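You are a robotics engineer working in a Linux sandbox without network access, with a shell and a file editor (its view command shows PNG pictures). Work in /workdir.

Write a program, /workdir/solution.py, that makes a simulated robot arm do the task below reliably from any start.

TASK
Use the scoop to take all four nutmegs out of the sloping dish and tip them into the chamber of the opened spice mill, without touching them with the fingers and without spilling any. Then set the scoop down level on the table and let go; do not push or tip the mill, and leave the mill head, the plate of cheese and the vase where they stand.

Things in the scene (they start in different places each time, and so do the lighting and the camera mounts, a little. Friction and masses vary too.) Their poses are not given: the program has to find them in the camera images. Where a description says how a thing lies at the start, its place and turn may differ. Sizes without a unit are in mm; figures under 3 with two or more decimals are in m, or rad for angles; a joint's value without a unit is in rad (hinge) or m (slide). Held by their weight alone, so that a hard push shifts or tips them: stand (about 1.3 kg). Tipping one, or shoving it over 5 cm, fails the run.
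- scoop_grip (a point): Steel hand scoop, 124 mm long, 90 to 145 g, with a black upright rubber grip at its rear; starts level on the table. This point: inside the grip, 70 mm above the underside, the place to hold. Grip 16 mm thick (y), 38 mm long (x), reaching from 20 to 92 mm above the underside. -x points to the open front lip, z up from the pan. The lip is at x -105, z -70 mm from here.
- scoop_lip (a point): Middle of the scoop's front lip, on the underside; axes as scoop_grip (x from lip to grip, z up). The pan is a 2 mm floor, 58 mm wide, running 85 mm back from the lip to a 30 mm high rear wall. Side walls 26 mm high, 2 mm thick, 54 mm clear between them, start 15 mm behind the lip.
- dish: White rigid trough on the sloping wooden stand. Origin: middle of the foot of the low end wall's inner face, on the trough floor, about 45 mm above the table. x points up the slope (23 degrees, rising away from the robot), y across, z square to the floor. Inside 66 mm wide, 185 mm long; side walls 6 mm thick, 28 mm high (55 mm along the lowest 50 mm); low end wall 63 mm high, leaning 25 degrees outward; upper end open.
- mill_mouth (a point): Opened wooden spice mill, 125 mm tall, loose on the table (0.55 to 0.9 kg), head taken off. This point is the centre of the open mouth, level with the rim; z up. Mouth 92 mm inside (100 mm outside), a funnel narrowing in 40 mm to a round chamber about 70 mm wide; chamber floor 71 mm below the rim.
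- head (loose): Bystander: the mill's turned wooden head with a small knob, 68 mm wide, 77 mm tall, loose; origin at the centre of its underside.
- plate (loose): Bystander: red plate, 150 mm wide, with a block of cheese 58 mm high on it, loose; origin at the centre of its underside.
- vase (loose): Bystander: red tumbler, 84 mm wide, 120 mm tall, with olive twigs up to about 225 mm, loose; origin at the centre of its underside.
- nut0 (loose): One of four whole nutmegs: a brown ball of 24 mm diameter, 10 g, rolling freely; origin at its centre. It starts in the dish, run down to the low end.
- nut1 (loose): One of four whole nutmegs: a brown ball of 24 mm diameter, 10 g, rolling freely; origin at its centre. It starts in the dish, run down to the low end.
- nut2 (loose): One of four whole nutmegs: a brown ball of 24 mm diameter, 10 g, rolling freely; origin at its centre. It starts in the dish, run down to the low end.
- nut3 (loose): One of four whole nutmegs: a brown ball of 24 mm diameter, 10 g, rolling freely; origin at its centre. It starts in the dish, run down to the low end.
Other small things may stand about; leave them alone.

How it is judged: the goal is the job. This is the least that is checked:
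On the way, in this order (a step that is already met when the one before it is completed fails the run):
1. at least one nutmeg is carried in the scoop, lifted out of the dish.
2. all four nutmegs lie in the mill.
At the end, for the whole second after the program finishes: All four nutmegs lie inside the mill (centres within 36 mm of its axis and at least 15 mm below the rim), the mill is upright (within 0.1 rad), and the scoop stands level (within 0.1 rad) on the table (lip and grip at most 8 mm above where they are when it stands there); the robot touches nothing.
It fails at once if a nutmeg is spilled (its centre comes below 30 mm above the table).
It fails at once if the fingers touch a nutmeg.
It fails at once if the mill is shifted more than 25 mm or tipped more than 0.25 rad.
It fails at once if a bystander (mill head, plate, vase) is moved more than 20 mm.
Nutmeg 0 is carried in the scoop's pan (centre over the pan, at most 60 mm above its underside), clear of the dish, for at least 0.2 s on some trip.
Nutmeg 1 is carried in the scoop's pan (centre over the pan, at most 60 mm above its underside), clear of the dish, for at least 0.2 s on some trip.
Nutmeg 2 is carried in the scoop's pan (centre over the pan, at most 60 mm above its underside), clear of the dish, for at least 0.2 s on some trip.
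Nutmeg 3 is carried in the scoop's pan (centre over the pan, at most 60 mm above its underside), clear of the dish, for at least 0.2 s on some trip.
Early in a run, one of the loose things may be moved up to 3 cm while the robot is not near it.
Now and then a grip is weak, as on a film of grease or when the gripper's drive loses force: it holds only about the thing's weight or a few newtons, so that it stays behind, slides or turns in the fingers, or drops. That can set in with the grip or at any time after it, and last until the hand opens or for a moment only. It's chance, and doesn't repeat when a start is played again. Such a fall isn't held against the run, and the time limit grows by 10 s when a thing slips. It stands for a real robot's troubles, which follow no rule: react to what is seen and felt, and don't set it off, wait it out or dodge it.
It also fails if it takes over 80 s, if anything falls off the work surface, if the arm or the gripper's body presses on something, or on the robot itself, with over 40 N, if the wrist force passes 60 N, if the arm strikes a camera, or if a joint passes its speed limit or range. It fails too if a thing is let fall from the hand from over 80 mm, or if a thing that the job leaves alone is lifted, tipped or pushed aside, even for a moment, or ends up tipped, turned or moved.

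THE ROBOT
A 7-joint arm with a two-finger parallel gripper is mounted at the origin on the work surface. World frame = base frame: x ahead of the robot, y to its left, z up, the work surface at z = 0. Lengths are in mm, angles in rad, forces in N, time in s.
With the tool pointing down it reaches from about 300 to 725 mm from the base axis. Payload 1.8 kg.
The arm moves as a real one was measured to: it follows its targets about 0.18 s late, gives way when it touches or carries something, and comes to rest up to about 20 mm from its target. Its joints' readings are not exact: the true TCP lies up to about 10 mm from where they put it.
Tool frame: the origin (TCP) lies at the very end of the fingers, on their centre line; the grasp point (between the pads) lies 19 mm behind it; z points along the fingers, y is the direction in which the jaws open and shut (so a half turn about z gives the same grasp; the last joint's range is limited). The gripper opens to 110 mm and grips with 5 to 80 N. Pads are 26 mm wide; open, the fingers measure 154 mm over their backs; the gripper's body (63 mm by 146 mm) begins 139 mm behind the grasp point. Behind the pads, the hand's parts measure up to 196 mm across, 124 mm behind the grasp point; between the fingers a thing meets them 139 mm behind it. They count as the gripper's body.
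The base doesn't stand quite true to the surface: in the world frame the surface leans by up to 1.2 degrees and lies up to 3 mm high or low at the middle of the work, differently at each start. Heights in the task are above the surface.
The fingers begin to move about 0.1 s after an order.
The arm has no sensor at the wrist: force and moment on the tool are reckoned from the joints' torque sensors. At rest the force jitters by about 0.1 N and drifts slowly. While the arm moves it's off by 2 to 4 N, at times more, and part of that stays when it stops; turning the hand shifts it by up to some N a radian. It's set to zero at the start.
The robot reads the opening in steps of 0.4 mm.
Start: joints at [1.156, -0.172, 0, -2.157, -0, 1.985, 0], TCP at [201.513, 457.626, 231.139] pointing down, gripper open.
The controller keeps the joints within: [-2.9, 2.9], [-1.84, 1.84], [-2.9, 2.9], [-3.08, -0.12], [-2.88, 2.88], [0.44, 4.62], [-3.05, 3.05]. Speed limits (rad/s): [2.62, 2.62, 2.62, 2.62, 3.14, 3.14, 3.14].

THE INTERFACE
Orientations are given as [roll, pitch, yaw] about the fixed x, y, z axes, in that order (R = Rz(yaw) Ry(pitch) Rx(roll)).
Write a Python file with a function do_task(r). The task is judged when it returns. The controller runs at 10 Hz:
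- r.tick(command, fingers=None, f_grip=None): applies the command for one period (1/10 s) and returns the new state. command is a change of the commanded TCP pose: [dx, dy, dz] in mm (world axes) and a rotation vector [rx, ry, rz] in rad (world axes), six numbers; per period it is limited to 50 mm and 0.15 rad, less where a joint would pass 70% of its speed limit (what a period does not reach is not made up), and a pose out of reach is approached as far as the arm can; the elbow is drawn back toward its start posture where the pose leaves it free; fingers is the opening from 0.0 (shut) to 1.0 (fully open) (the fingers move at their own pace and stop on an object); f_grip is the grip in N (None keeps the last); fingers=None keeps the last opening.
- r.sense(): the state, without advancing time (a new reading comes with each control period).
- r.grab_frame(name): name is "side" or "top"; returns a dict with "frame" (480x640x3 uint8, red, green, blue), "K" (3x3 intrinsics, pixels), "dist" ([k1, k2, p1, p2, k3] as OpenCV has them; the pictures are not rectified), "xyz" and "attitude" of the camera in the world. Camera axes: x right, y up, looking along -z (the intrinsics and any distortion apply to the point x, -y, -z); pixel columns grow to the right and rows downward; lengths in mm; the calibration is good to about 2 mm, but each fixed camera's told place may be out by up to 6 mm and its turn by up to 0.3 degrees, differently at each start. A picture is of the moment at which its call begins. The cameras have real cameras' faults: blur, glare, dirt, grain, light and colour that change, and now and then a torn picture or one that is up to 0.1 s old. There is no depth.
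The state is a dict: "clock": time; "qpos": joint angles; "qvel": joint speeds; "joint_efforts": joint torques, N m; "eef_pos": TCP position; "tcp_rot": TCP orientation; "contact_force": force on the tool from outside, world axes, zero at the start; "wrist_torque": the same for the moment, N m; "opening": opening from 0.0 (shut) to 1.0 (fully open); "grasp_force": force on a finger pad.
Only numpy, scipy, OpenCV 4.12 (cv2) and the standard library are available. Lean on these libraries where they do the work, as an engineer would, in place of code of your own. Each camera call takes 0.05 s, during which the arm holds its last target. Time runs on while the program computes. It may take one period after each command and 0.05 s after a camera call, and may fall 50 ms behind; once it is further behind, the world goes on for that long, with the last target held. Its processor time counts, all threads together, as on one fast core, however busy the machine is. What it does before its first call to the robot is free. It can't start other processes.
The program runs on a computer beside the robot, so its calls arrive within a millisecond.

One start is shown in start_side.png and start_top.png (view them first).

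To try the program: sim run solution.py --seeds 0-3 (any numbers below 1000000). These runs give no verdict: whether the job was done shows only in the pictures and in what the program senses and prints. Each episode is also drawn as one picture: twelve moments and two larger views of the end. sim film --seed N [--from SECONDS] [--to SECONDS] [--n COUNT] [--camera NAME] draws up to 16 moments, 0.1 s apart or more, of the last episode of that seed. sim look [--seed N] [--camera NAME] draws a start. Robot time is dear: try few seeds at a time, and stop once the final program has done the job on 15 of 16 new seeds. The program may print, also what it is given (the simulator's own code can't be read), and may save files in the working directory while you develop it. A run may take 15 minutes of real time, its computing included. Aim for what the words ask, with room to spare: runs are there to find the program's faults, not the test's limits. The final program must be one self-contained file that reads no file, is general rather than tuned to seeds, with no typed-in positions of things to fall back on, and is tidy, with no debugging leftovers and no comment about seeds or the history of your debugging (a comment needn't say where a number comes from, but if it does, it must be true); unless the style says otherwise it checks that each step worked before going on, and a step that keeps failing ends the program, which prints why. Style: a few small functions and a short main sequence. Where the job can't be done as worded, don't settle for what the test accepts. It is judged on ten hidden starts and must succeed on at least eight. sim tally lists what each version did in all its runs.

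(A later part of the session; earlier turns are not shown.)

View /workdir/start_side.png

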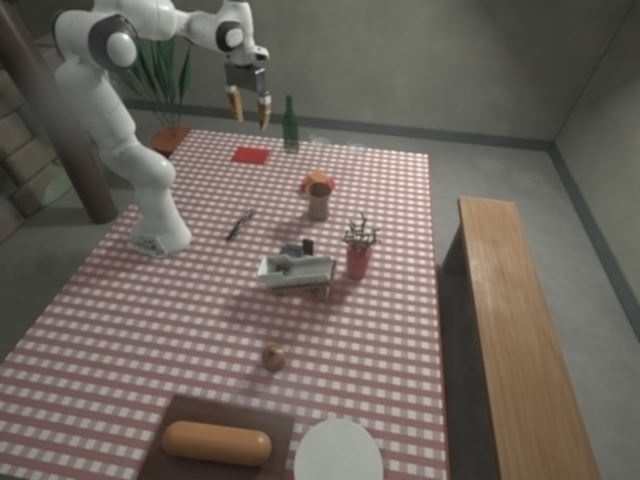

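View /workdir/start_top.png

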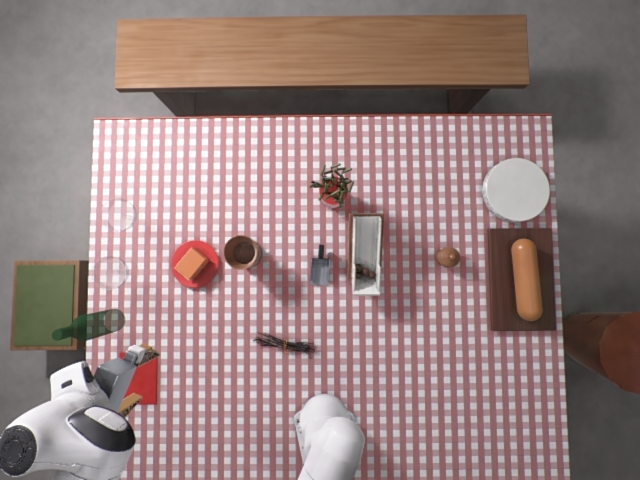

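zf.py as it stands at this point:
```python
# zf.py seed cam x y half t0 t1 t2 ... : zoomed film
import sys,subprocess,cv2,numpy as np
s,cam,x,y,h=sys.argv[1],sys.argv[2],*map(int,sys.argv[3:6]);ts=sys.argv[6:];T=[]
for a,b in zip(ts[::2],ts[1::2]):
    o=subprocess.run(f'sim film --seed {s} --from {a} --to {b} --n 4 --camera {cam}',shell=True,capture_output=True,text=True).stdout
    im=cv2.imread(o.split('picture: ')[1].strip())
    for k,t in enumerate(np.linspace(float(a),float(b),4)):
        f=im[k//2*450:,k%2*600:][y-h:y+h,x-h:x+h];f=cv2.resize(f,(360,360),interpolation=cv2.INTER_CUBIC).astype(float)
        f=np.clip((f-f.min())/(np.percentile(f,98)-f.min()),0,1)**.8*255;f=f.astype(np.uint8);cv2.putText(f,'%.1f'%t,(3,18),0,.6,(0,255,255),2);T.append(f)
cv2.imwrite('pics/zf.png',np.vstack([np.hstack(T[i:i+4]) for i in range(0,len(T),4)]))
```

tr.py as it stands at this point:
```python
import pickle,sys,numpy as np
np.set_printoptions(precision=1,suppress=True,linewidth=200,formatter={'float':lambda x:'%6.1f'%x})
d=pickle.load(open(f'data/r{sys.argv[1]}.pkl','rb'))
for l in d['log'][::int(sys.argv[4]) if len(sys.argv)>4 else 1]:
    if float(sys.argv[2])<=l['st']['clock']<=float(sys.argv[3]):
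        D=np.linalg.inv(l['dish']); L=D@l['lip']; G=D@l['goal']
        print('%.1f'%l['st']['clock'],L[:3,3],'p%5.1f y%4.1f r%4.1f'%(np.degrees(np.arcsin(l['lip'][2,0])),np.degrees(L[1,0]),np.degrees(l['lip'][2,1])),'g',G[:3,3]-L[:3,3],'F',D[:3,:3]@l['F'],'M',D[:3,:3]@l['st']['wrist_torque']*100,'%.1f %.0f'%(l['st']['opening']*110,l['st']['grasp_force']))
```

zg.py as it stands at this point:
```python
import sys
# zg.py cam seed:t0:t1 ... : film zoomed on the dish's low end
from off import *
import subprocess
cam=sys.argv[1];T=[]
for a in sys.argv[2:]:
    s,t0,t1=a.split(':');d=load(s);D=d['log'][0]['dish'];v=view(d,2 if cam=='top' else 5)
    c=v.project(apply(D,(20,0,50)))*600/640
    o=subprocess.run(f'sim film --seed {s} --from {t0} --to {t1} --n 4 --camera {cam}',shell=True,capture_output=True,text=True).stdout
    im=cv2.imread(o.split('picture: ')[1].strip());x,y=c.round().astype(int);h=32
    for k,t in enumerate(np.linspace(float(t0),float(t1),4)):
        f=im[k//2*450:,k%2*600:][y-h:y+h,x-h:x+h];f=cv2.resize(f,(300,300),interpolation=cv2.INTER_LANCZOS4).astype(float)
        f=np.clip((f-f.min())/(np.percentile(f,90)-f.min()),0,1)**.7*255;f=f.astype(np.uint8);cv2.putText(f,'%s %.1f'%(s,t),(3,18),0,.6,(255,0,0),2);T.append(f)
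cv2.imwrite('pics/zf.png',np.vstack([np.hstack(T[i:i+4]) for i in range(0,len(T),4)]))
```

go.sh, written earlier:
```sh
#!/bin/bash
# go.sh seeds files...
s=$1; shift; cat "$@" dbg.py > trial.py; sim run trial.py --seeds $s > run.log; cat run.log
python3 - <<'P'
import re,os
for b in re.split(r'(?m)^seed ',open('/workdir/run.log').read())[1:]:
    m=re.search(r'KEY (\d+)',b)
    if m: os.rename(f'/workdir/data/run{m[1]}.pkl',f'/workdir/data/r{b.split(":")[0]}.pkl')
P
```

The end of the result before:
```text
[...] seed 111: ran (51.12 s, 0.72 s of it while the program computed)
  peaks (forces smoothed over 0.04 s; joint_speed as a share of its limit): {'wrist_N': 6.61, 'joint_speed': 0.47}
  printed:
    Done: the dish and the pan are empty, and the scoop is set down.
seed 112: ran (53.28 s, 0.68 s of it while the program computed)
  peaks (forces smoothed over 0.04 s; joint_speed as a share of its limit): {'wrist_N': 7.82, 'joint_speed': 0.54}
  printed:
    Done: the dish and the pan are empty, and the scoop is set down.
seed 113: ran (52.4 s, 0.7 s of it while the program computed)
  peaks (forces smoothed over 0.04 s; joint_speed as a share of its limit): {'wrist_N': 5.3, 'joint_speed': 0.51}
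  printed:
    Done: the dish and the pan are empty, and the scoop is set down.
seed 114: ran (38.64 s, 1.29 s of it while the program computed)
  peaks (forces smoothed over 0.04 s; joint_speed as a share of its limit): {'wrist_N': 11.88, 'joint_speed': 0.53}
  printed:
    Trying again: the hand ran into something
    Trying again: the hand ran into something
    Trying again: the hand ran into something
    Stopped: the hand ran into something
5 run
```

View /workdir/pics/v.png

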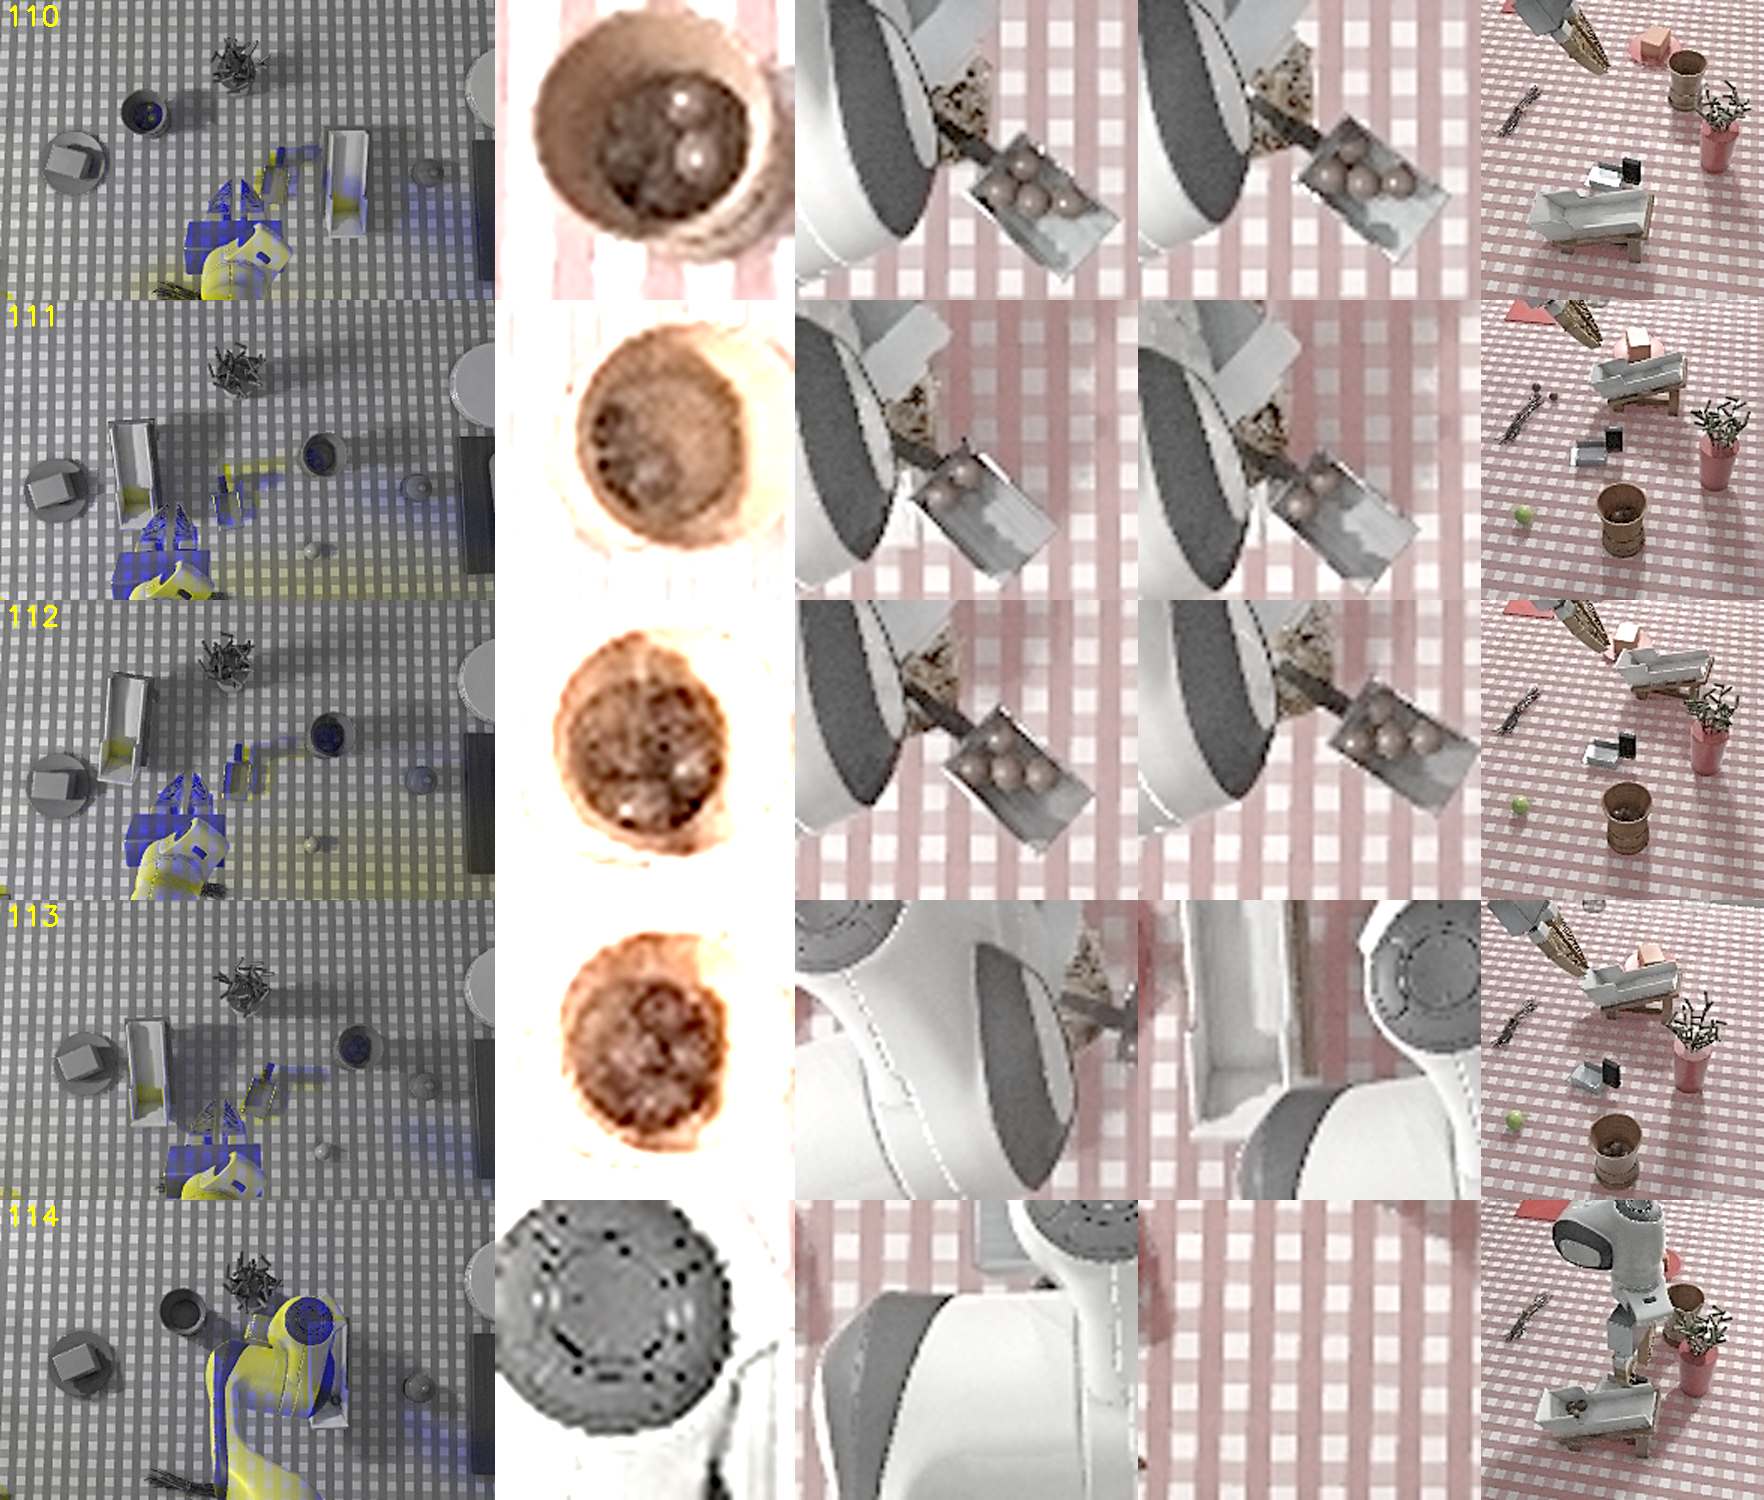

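```bash
cd /workdir && python3 zf.py 111 side 280 180 36 22 26.5 27 29.4 29.8 31 31.3 32.2 32.4 33.3; cp pics/zf.png pics/a.png; python3 zf.py 114 side 285 235 50 0 9.6 10 10.9; cp pics/zf.png pics/b.png;  python3 zf.py 114 top 320 215 60 0 7.2; python3 -c "
import cv2,numpy as np;cv2.imwrite('pics/b.png',np.vstack([cv2.imread('pics/b.png'),cv2.imread('pics/zf.png')]))"
```

View /workdir/pics/a.png

View /workdir/pics/b.png

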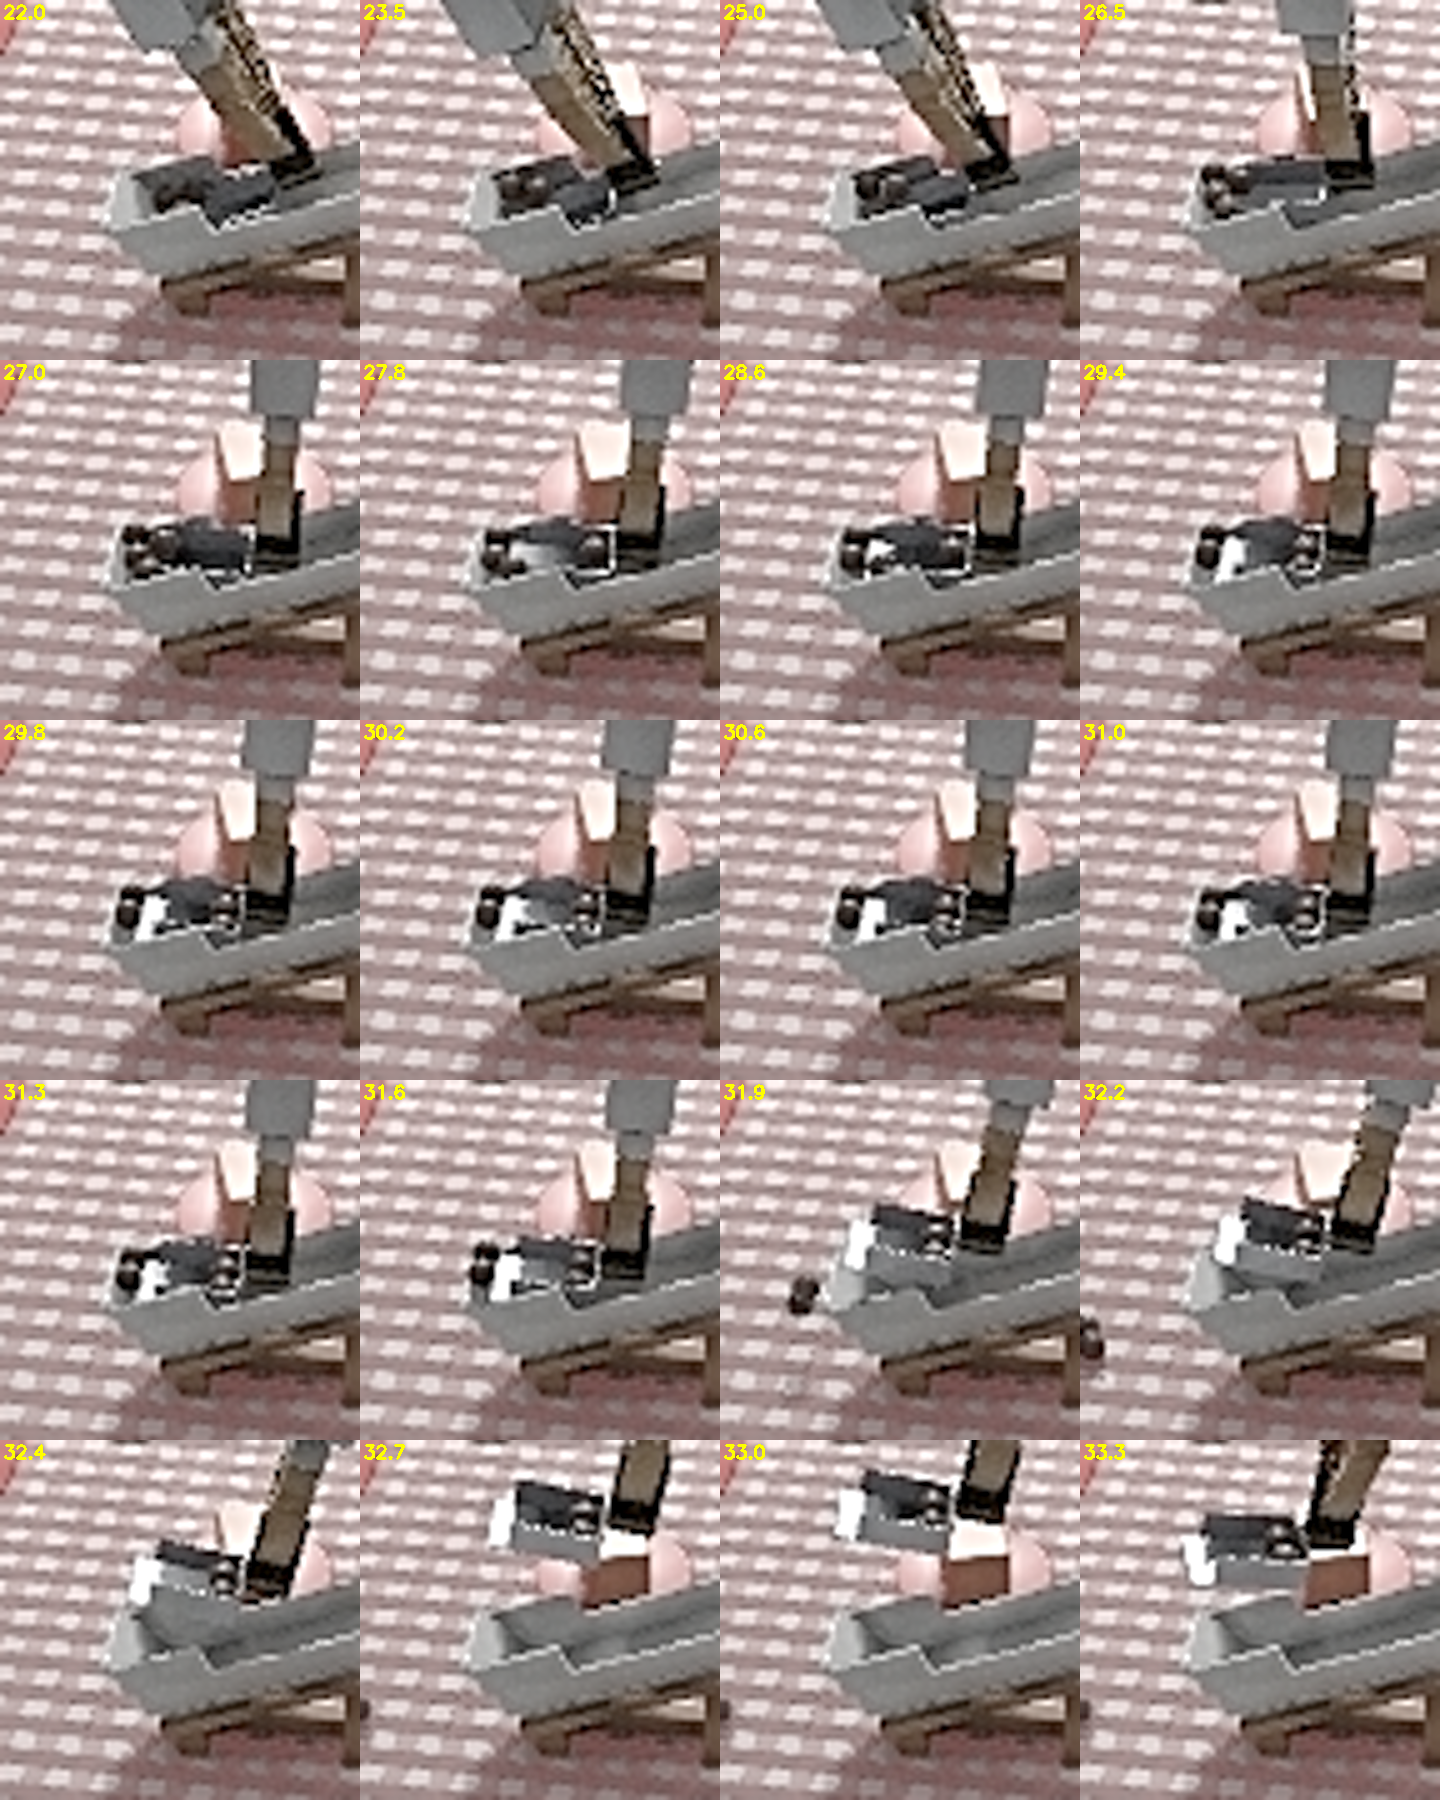

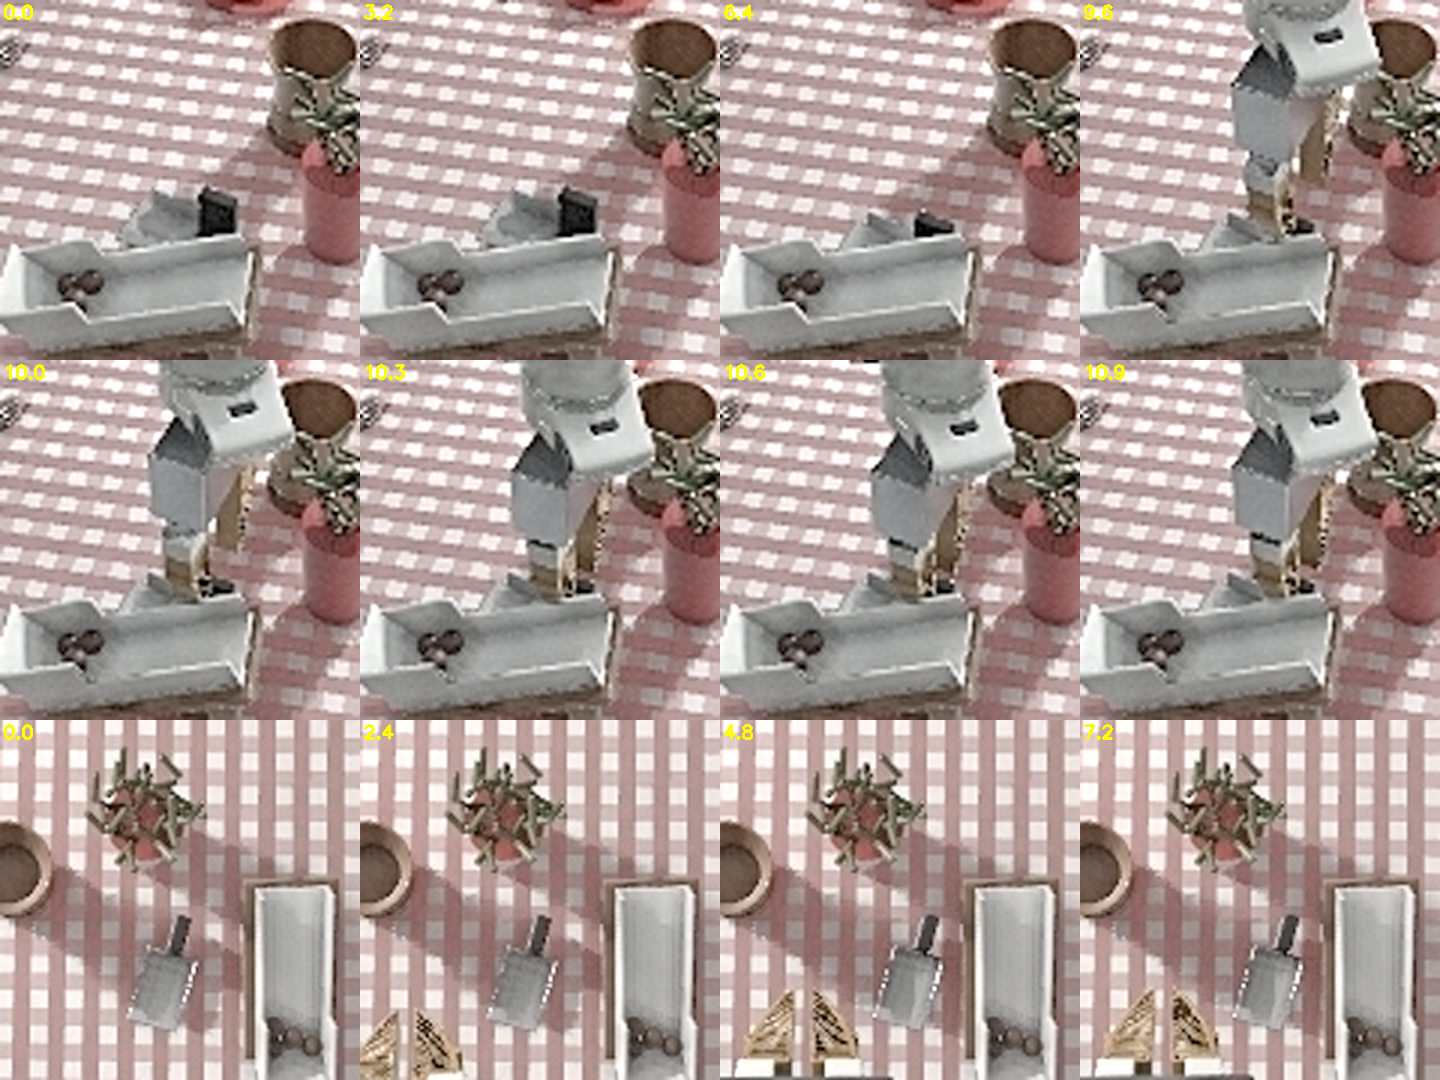

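```bash
cd /workdir && ./go.sh 111 solution.py | grep -v drawn; python3 tr.py 111 22.6 32.6; python3 zg.py side 111:26.5:29.5 111:30.2:32
```

View /workdir/pics/zf.png

```text
seed 111: ran (52.36 s, 0.86 s of it while the program computed)
  peaks (forces smoothed over 0.04 s; joint_speed as a share of its limit): {'wrist_N': 7.1, 'joint_speed': 0.47}
  printed:
       pick_up 12.2 [ -31.2 -199.9  106.5]
       inspect 13.4 [   6.3 -143.2  162.9]
       enter_dish 21.4 [70.7  5.4 -1.1]
       push_under 25.0 [0.7 5.2 0.1]
       climb 27.8 [-13.2   2.   41.6]
       gather 33.2 [ 28.5   6.9 147.5]
       inspect 34.5 [  -1.4 -144.9  167.5]
       pour 40.5 [ 132.6 -395.8   96.3]
       inspect 43.3 [   5.6 -143.8  165.3]
       put_down 49.5 [ -27.  -203.1  122.4]
    Done: the dish and the pan are empty, and the scoop is set down.
    KEY 469406 end 51.1
1 run
22.6 [  39.8    7.0   -0.3] p 26.7 y-0.0 r 0.1 g [ -14.2   -1.8    4.4] F [   1.1   -0.7    1.8] M [  18.8   97.2    0.6] 13.7 80
22.7 [  36.9    6.9   -0.3] p 26.6 y-0.2 r 0.1 g [ -13.8   -1.7    4.2] F [   1.4   -0.2    1.6] M [  18.8   91.0    0.7] 13.7 80
22.8 [  35.4    6.8   -0.3] p 26.8 y-0.2 r 0.1 g [ -14.6   -1.6    3.8] F [   2.5   -0.6    1.9] M [  25.6   92.4    0.8] 13.7 80
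22.9 [  33.9    6.6   -0.4] p 27.1 y-0.2 r 0.2 g [ -14.9   -1.4    3.5] F [   2.8   -0.5    2.1] M [  28.8   95.6    1.3] 13.7 80
23.0 [  31.8    6.1   -0.3] p 27.2 y-0.1 r 0.2 g [ -14.5   -0.9    3.3] F [   2.4   -0.2    1.7] M [  34.0   97.5   -2.7] 13.7 80
23.1 [  29.5    5.4   -0.4] p 27.1 y-0.1 r 0.1 g [ -14.0   -0.2    3.0] F [   2.3   -0.2    2.4] M [  28.2   98.8   -1.7] 13.7 80
23.2 [  28.1    5.2   -0.4] p 27.0 y-0.0 r 0.1 g [ -14.5    0.0    3.0] F [   2.8   -0.4    2.6] M [  23.0   94.4   -0.6] 13.7 80
23.3 [  27.1    5.1   -0.4] p 27.0 y-0.1 r 0.1 g [ -15.2    0.1    3.0] F [   2.7   -0.0    3.1] M [  18.3   88.3   -0.8] 13.7 80
23.4 [  26.5    5.1   -0.3] p 27.1 y-0.1 r 0.0 g [ -16.3    0.1    3.2] F [   3.1   -0.1    3.2] M [  12.1   69.1   -2.2] 13.7 80
23.5 [  25.7    5.3   -0.2] p 27.2 y-0.1 r 0.1 g [ -17.1   -0.1    3.4] F [   3.5    0.4    2.6] M [  16.3   58.9   -2.0] 13.7 80
23.6 [  24.5    5.9   -0.2] p 27.2 y-0.1 r 0.2 g [ -17.2   -0.7    3.4] F [   2.3    0.6    2.2] M [  31.7   52.2   -7.2] 13.7 80
23.7 [  22.7    6.4   -0.2] p 27.1 y-0.1 r 0.2 g [ -17.2   -1.2    3.4] F [   1.8    0.1    2.3] M [  36.8   67.6   -6.1] 13.7 80
23.8 [  20.7    6.5   -0.3] p 27.0 y-0.0 r 0.1 g [ -17.3   -1.3    3.4] F [   1.7    0.0    2.8] M [  34.5   72.0   -4.4] 13.7 80
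23.9 [  18.5    6.3   -0.3] p 26.9 y-0.0 r 0.1 g [ -17.4   -1.1    3.5] F [   2.1    0.1    2.1] M [  39.7   82.6   -4.8] 13.7 80
24.0 [  16.0    5.9   -0.3] p 26.9 y-0.0 r 0.0 g [ -16.7   -0.7    3.3] F [   2.7   -0.2    2.9] M [  38.8   93.9   -1.7] 13.7 80
24.1 [  13.1    5.3   -0.3] p 26.9 y-0.0 r-0.1 g [ -15.6   -0.1    3.5] F [   0.9   -1.2    1.7] M [  14.5  108.1   -2.6] 13.7 80
24.2 [  10.3    4.6   -0.6] p 26.9 y 0.1 r-0.1 g [ -15.3    0.5    3.5] F [   2.4   -0.9    3.8] M [  19.2   79.1    2.1] 13.7 80
24.3 [   8.1    4.4   -0.6] p 26.9 y 0.1 r-0.1 g [ -15.0    0.7    4.0] F [   1.4   -0.1    3.1] M [  12.4   89.3   -2.4] 13.7 80
24.4 [   5.6    4.6   -0.5] p 26.9 y 0.1 r-0.1 g [ -14.7    0.5    4.2] F [   1.3   -0.3    3.1] M [  16.0   93.8    0.6] 13.7 80
24.5 [   2.3    4.8   -0.5] p 26.8 y 0.0 r-0.1 g [ -13.8    0.4    4.5] F [   1.9   -0.5    3.0] M [  13.8   97.1    2.2] 13.7 80
24.6 [   1.2    5.1   -0.2] p 27.0 y 0.1 r-0.1 g [ -14.7    0.1    4.3] F [   3.0   -0.6    0.4] M [   4.2   27.2   11.0] 13.7 80
24.7 [   0.9    5.1   -0.0] p 27.2 y 0.3 r-0.1 g [ -16.1    0.0    3.2] F [   3.2   -1.2   -0.2] M [   1.8   -3.3   13.4] 13.7 80
24.8 [   0.7    5.2    0.2] p 27.3 y 0.3 r-0.1 g [ -17.3   -0.0    1.8] F [   3.7   -1.0   -0.5] M [  -5.2  -27.2   16.4] 13.7 80
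24.9 [   0.7    5.2    0.2] p 27.4 y 0.3 r-0.0 g [ -18.5   -0.0    0.4] F [   4.0   -1.2   -0.3] M [  -5.2  -44.4   17.3] 13.7 80
25.0 [   0.7    5.2    0.1] p 27.4 y 0.2 r 0.0 g [ -19.7    0.0   -0.8] F [   4.7   -0.8   -0.1] M [  -4.4  -45.6   18.2] 13.7 80
25.1 [   0.7    5.1    0.1] p 27.4 y 0.1 r 0.0 g [ -16.7    0.0   -1.0] F [   4.8   -0.3   -0.0] M [   1.9  -46.3   15.8] 13.7 80
25.2 [   0.8    5.0    0.0] p 27.4 y 0.1 r 0.0 g [ -13.8    0.2   -1.2] F [   4.3   -0.1    0.0] M [  16.9  -36.8   12.4] 13.7 80
25.3 [   0.8    4.9    0.0] p 27.4 y 0.0 r 0.0 g [ -11.0    0.3   -1.4] F [   4.1   -0.0   -0.3] M [  27.0  -31.5   12.2] 13.7 80
25.4 [   0.9    4.7   -0.0] p 27.4 y 0.0 r 0.0 g [  -8.3    0.4   -1.7] F [   3.3   -0.0   -0.6] M [  29.7   -4.8    9.1] 13.7 80
25.5 [   1.0    4.5   -0.1] p 27.4 y-0.0 r 0.0 g [   3.9    0.7    0.1] F [   2.4    0.6   -1.0] M [  18.4   27.9    5.3] 13.7 80
25.6 [   1.1    4.4   -0.3] p 27.3 y-0.1 r 0.1 g [   2.8    0.7    2.3] F [   1.7   -0.4    0.5] M [ -13.9   62.4   10.3] 13.7 80
25.7 [   1.6    5.8   -0.3] p 27.2 y-0.6 r 0.4 g [   1.4   -0.6    4.3] F [   1.9   -0.7    1.0] M [ -18.0   58.8   11.2] 13.7 80
25.8 [   2.1    7.3    0.2] p 26.8 y-0.9 r 0.8 g [   0.0   -2.1    5.8] F [   1.2   -0.4    0.4] M [   0.6   61.8    8.1] 13.7 80
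25.9 [   1.8    6.1    1.2] p 26.0 y-0.9 r 0.7 g [  -0.7   -0.9    6.9] F [  -1.7   -0.8   -0.1] M [  12.1   73.5   -1.9] 13.7 80
26.0 [   0.5    3.7    2.9] p 24.9 y-0.6 r 0.3 g [  -0.4    1.4    7.2] F [  -1.3   -0.6   -1.3] M [  17.3   83.8   -1.9] 13.7 80
26.1 [  -1.2    2.9    5.5] p 23.6 y-0.4 r-0.0 g [   0.5    2.3    6.6] F [  -1.0   -0.6   -0.8] M [  14.1   87.8   -1.1] 13.7 80
26.2 [  -2.6    4.0    8.6] p 22.4 y-0.2 r-0.1 g [   0.9    1.2    5.5] F [  -1.4   -1.1   -0.9] M [  22.6   87.9   -2.3] 13.7 80
26.3 [  -3.0    5.9   11.5] p 21.3 y-0.2 r 0.0 g [   0.3   -0.7    4.6] F [  -1.6   -0.9   -0.5] M [  25.3   79.6   -3.8] 13.7 80
26.4 [  -3.1    5.8   13.8] p 20.2 y-0.2 r 0.1 g [  -0.5   -0.6    4.3] F [  -1.4   -0.9   -0.7] M [  22.7   75.0   -3.7] 13.7 80
26.5 [  -3.2    4.8   15.7] p 18.9 y-0.2 r 0.1 g [  -1.3    0.3    4.5] F [  -0.7   -1.7   -0.5] M [  26.1   74.0   -0.9] 13.7 80
26.6 [  -4.0    3.3   17.4] p 17.5 y-0.2 r-0.0 g [  -1.4    1.9    4.8] F [  -0.3   -1.3   -0.4] M [  22.5   69.9   -1.7] 13.7 80
26.7 [  -5.1    2.7   19.1] p 16.0 y-0.2 r-0.1 g [  -1.3    2.4    5.1] F [  -1.2   -1.1    0.1] M [  14.3   57.2   -3.9] 13.7 80
26.8 [  -6.4    3.4   21.1] p 14.5 y-0.1 r-0.2 g [  -0.9    1.8    5.1] F [   0.1   -1.1   -0.5] M [  16.7   61.2   -1.1] 13.7 80
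26.9 [  -7.2    4.3   23.2] p 13.0 y-0.0 r-0.2 g [  -1.1    0.9    5.0] F [   0.7   -1.1   -0.4] M [ -18.4   40.3    6.1] 13.7 80
27.0 [  -7.3    4.0   25.4] p 11.5 y-0.0 r-0.2 g [  -1.9    1.2    4.9] F [  -1.2   -2.1   -0.3] M [  -5.9   17.9   -0.2] 13.7 80
27.1 [  -7.5    3.8   27.5] p 10.0 y-0.1 r-0.2 g [  -2.6    1.3    4.8] F [  -0.2   -1.5    0.4] M [  -7.5   15.2    3.8] 13.7 80
27.2 [  -8.3    3.6   29.7] p  8.4 y-0.1 r-0.2 g [  -2.8    1.6    4.7] F [   0.2   -1.6    1.1] M [ -20.1    3.7    6.2] 13.7 80
27.3 [  -9.6    3.3   31.8] p  6.7 y-0.1 r-0.2 g [  -2.5    1.8    4.5] F [   0.9   -2.3    0.4] M [ -27.9   -4.2   13.6] 13.7 80
27.4 [ -10.9    3.0   33.8] p  5.0 y-0.0 r-0.3 g [  -2.1    2.1    4.5] F [   0.3   -2.2   -0.2] M [ -42.7  -21.1   18.2] 13.7 80
27.5 [ -11.8    2.7   35.8] p  3.3 y 0.0 r-0.4 g [  -2.1    2.3    4.6] F [   0.6   -1.6    0.1] M [ -66.3  -34.5   28.2] 13.7 80
27.6 [ -12.3    2.4   37.7] p  1.6 y 0.0 r-0.5 g [  -2.5    2.6    4.7] F [   0.1   -3.2    0.6] M [ -66.3  -53.3   29.2] 13.7 80
27.7 [ -12.7    2.2   39.7] p -0.1 y 0.0 r-0.5 g [  -3.1    2.4    4.7] F [   0.5   -3.4    0.9] M [ -72.0  -62.2   36.1] 13.7 80
27.8 [ -13.2    2.0   41.6] p -1.9 y 0.0 r-0.4 g [   3.4    2.2    2.8] F [   0.5   -4.0    0.7] M [ -70.3  -56.9   39.5] 13.7 80
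27.9 [ -12.8    1.9   42.4] p -3.3 y 0.1 r-0.4 g [   3.0    2.3    2.0] F [  -0.8   -2.8    0.6] M [ -86.4   -7.2   52.8] 13.7 80
28.0 [ -12.3    1.8   42.2] p -4.1 y 0.1 r-0.4 g [   2.4    2.4    2.2] F [  -0.9   -4.2    1.9] M [ -97.1  -12.8   61.6] 13.7 80
28.1 [ -12.2    1.7   42.2] p -4.5 y 0.1 r-0.5 g [   2.4    2.5    2.2] F [  -1.0   -4.3    1.5] M [-107.5  -19.4   66.4] 13.7 80
28.2 [ -12.0    1.7   42.4] p -4.7 y 0.2 r-0.5 g [   2.1    0.3    2.0] F [  -1.4   -0.7   -1.1] M [-108.7   -4.4   72.2] 13.7 80
28.3 [ -11.7    0.3   42.5] p -4.7 y 1.0 r-0.4 g [   1.9   -0.7    1.9] F [  -0.6    0.6   -3.0] M [ -73.3  -55.9   45.9] 13.7 80
28.4 [ -11.3   -0.8   42.6] p -4.6 y 1.7 r-0.3 g [   1.4   -1.3    1.8] F [  -0.1    1.0   -3.0] M [ -67.5  -54.2   41.6] 13.7 80
28.5 [ -11.1   -0.9   42.6] p -4.7 y 1.7 r-0.2 g [   1.3   -2.9    1.8] F [  -0.3    1.4   -2.2] M [ -48.0  -24.4   32.5] 13.7 80
28.6 [ -11.0   -1.4   42.7] p -4.7 y 2.1 r-0.0 g [   1.1   -3.7    1.7] F [  -0.5    1.6   -2.8] M [ -35.9  -47.8   22.3] 13.7 80
28.7 [ -10.5   -2.1   43.0] p -4.6 y 2.5 r 0.0 g [   0.7   -4.4    1.4] F [  -0.2    1.5   -2.4] M [ -32.0  -36.2   22.7] 13.7 80
28.8 [  -9.8   -2.2   43.6] p -4.5 y 2.6 r 0.1 g [  -0.0   -5.6    0.8] F [  -0.7    0.6   -2.6] M [ -46.4  -23.5   32.6] 13.7 80
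28.9 [  -8.8   -2.2   44.3] p -4.4 y 2.5 r 0.1 g [  -1.0   -7.3    0.1] F [  -0.2    2.5   -2.3] M [ -17.9  -29.0   12.3] 13.7 80
29.0 [  -7.6   -2.2   45.2] p -4.3 y 2.5 r 0.2 g [  -2.3   -4.8   -0.8] F [  -0.5    2.8   -2.0] M [  -5.8  -34.5    5.9] 13.7 80
29.1 [  -6.4   -0.9   46.1] p -4.3 y 1.4 r 0.4 g [  -3.4   -3.6   -1.7] F [   1.2    3.5   -1.6] M [  14.5  -28.2   -5.5] 13.7 80
29.2 [  -5.7   -0.5   46.4] p -4.3 y 0.2 r 0.5 g [  -4.1   -1.6   -2.0] F [   0.7    2.3   -1.7] M [   6.2  -38.1   -0.8] 13.7 80
29.3 [  -5.9   -0.2   46.3] p -4.3 y-0.0 r 0.5 g [  -3.9    0.7   -1.9] F [   1.6    2.3   -1.3] M [  14.2  -61.4   -3.3] 13.7 80
29.4 [  -6.1    2.0   45.7] p -4.2 y-0.6 r 0.4 g [  -3.7    0.9   -1.3] F [   1.6    2.0   -0.7] M [  14.0  -70.0   -3.3] 13.7 80
29.5 [  -6.5    3.8   45.2] p -4.2 y-1.2 r 0.4 g [  -3.3    1.7   -0.8] F [   3.0    0.4    0.6] M [ -88.4  -76.7   63.3] 13.7 80
29.6 [  -6.6    4.1   45.2] p -4.2 y-1.5 r 0.3 g [  -3.2    3.5   -0.8] F [   3.1    0.5    0.2] M [ -94.0  -90.5   83.1] 13.7 80
29.7 [  -6.6    4.3   45.1] p -4.1 y-1.6 r 0.3 g [  -3.2    5.6   -0.7] F [   3.5    0.3    0.2] M [-107.2  -84.1   98.3] 13.7 80
29.8 [  -6.6    4.5   45.1] p -4.1 y-1.7 r 0.1 g [  -3.2    7.5   -0.7] F [   4.0   -0.6    0.7] M [-122.2  -88.2  113.9] 13.7 80
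29.9 [  -6.6    4.7   45.1] p -4.0 y-1.7 r-0.1 g [  -3.2    9.1   -0.7] F [   3.9   -1.1    0.3] M [-142.2  -89.2  127.9] 13.7 80
30.0 [  -6.6    4.8   45.2] p -3.9 y-1.7 r-0.2 g [  -3.3   10.5   -0.8] F [   4.8   -1.7   -0.2] M [-156.8  -90.7  140.8] 13.7 80
30.1 [  -6.6    4.9   45.2] p -3.9 y-1.8 r-0.2 g [  -3.2   11.7   -0.8] F [   4.5   -1.3    0.1] M [-149.5  -89.2  131.0] 13.7 80
30.2 [  -7.1    5.6   44.8] p -3.9 y-1.9 r-0.2 g [  -2.7   12.5   -0.4] F [   4.0   -1.4    0.2] M [-149.8 -104.0  123.7] 13.7 80
30.3 [  -7.8    6.1   44.3] p -3.9 y-2.1 r-0.3 g [  -2.0   13.3    0.1] F [   3.1   -2.0    0.1] M [-146.5 -114.2  119.0] 13.7 80
30.4 [  -8.7    6.5   43.7] p -3.9 y-2.2 r-0.3 g [  -1.1   14.0    0.7] F [   3.3   -2.6   -0.1] M [-152.0 -113.7  122.3] 13.7 80
30.5 [  -9.3    6.8   43.6] p -3.9 y-2.2 r-0.3 g [  -0.6   14.6    0.8] F [   3.5   -3.4   -0.2] M [-165.7 -119.6  126.3] 13.7 80
30.6 [  -9.3    6.9   43.6] p -3.9 y-2.2 r-0.3 g [  -3.1   -1.2    0.8] F [   3.7   -3.3    0.1] M [-168.7 -116.1  127.7] 13.7 80
30.7 [  -9.7    6.6   43.5] p -3.9 y-2.3 r-0.3 g [  -7.5   -3.2    0.9] F [   3.5   -1.6   -0.7] M [-108.6 -123.4   92.5] 13.7 80
30.8 [ -13.1    6.2   43.2] p -4.1 y-2.3 r-0.3 g [  -6.7   -4.0    1.1] F [   2.2    0.2   -1.7] M [ -46.4  -78.9   49.0] 13.7 80
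30.9 [ -18.7    6.2   43.2] p -4.5 y-2.1 r-0.4 g [  -1.8   -3.9    0.9] F [   2.0    0.8   -2.0] M [ -53.8  -63.2   50.8] 13.7 80
31.0 [ -22.8    5.8   42.9] p -4.8 y-1.8 r-0.4 g [   1.4   -3.5    0.7] F [   1.3    0.0   -1.3] M [ -57.5  -67.8   37.2] 13.7 80
31.1 [ -23.4    5.4   42.6] p -4.7 y-1.5 r-0.3 g [   1.1   -3.1    0.6] F [   2.9   -0.2   -2.0] M [ -78.0  -91.9   34.7] 13.7 80
31.2 [ -23.4    5.1   42.4] p -4.5 y-1.3 r-0.2 g [   0.6   -2.8    0.6] F [   3.4    0.3   -1.3] M [ -76.3  -88.2   26.5] 13.7 80
31.3 [ -23.4    4.8   42.4] p -4.3 y-1.1 r-0.1 g [   0.4   -2.5    0.5] F [   3.0    0.6   -1.6] M [ -72.4 -103.8   21.5] 13.7 80
31.4 [ -23.3    4.5   42.4] p -4.3 y-0.9 r-0.0 g [  -0.0   -2.2    0.3] F [   3.1    0.7   -1.8] M [ -71.4 -116.1   20.4] 13.7 80
31.5 [ -23.3    4.2   42.4] p -4.3 y-0.7 r-0.0 g [  -0.4   -1.9    0.2] F [   3.4    0.5   -1.9] M [ -66.0 -129.0   17.2] 13.7 80
31.6 [ -23.3    3.8   42.4] p -4.3 y-0.5 r 0.0 g [  -0.8   -1.5    0.0] F [   3.5    0.4   -1.6] M [ -63.2 -138.9   14.8] 13.7 80
31.7 [ -23.3    3.6   42.4] p -4.3 y-0.3 r 0.0 g [   0.6   -1.3    1.9] F [   3.8    0.6   -2.1] M [ -64.5 -143.5   14.4] 13.7 80
31.8 [ -23.3    3.6   42.4] p -4.3 y-0.3 r 0.1 g [   2.7   -1.3    6.3] F [   3.3    0.8   -2.5] M [ -62.4 -143.1   16.6] 13.7 80
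31.9 [ -23.2    3.5   42.5] p -4.3 y-0.3 r 0.2 g [   5.8   -1.2   12.6] F [   2.6    1.4   -2.7] M [ -65.6 -131.5   24.1] 13.7 80
32.0 [ -23.8    3.2   44.1] p -4.6 y-0.1 r 0.3 g [  10.0   -0.9   18.5] F [   0.9    2.1   -2.9] M [ -42.8 -103.4   21.4] 13.7 80
32.1 [ -26.9    2.8   52.7] p -5.9 y 0.0 r 0.4 g [  17.0   -0.6   17.8] F [  -0.9    2.0   -2.7] M [ -22.6  -56.6   14.5] 13.7 80
32.2 [ -27.2    2.6   64.9] p -7.6 y 0.1 r 0.2 g [  21.0   -0.3   13.1] F [  -0.0    2.8   -3.0] M [ -28.6  -41.1   20.9] 13.7 80
32.3 [ -22.6    2.6   76.1] p -9.0 y 0.1 r 0.0 g [  19.4   -0.4    8.3] F [  -2.2    1.6   -2.4] M [ -21.6  -62.7   17.2] 13.7 80
32.4 [ -15.6    2.9   83.7] p -9.9 y 0.0 r-0.0 g [  14.5   -0.6    5.1] F [  -1.1    2.6   -1.5] M [ -36.0  -68.8   27.1] 13.7 80
32.5 [ -10.0    3.1   87.6] p-10.5 y 0.0 r 0.0 g [   9.7   -0.8    2.8] F [  -1.2    2.0   -1.4] M [ -29.6  -70.7   25.0] 13.7 80
```

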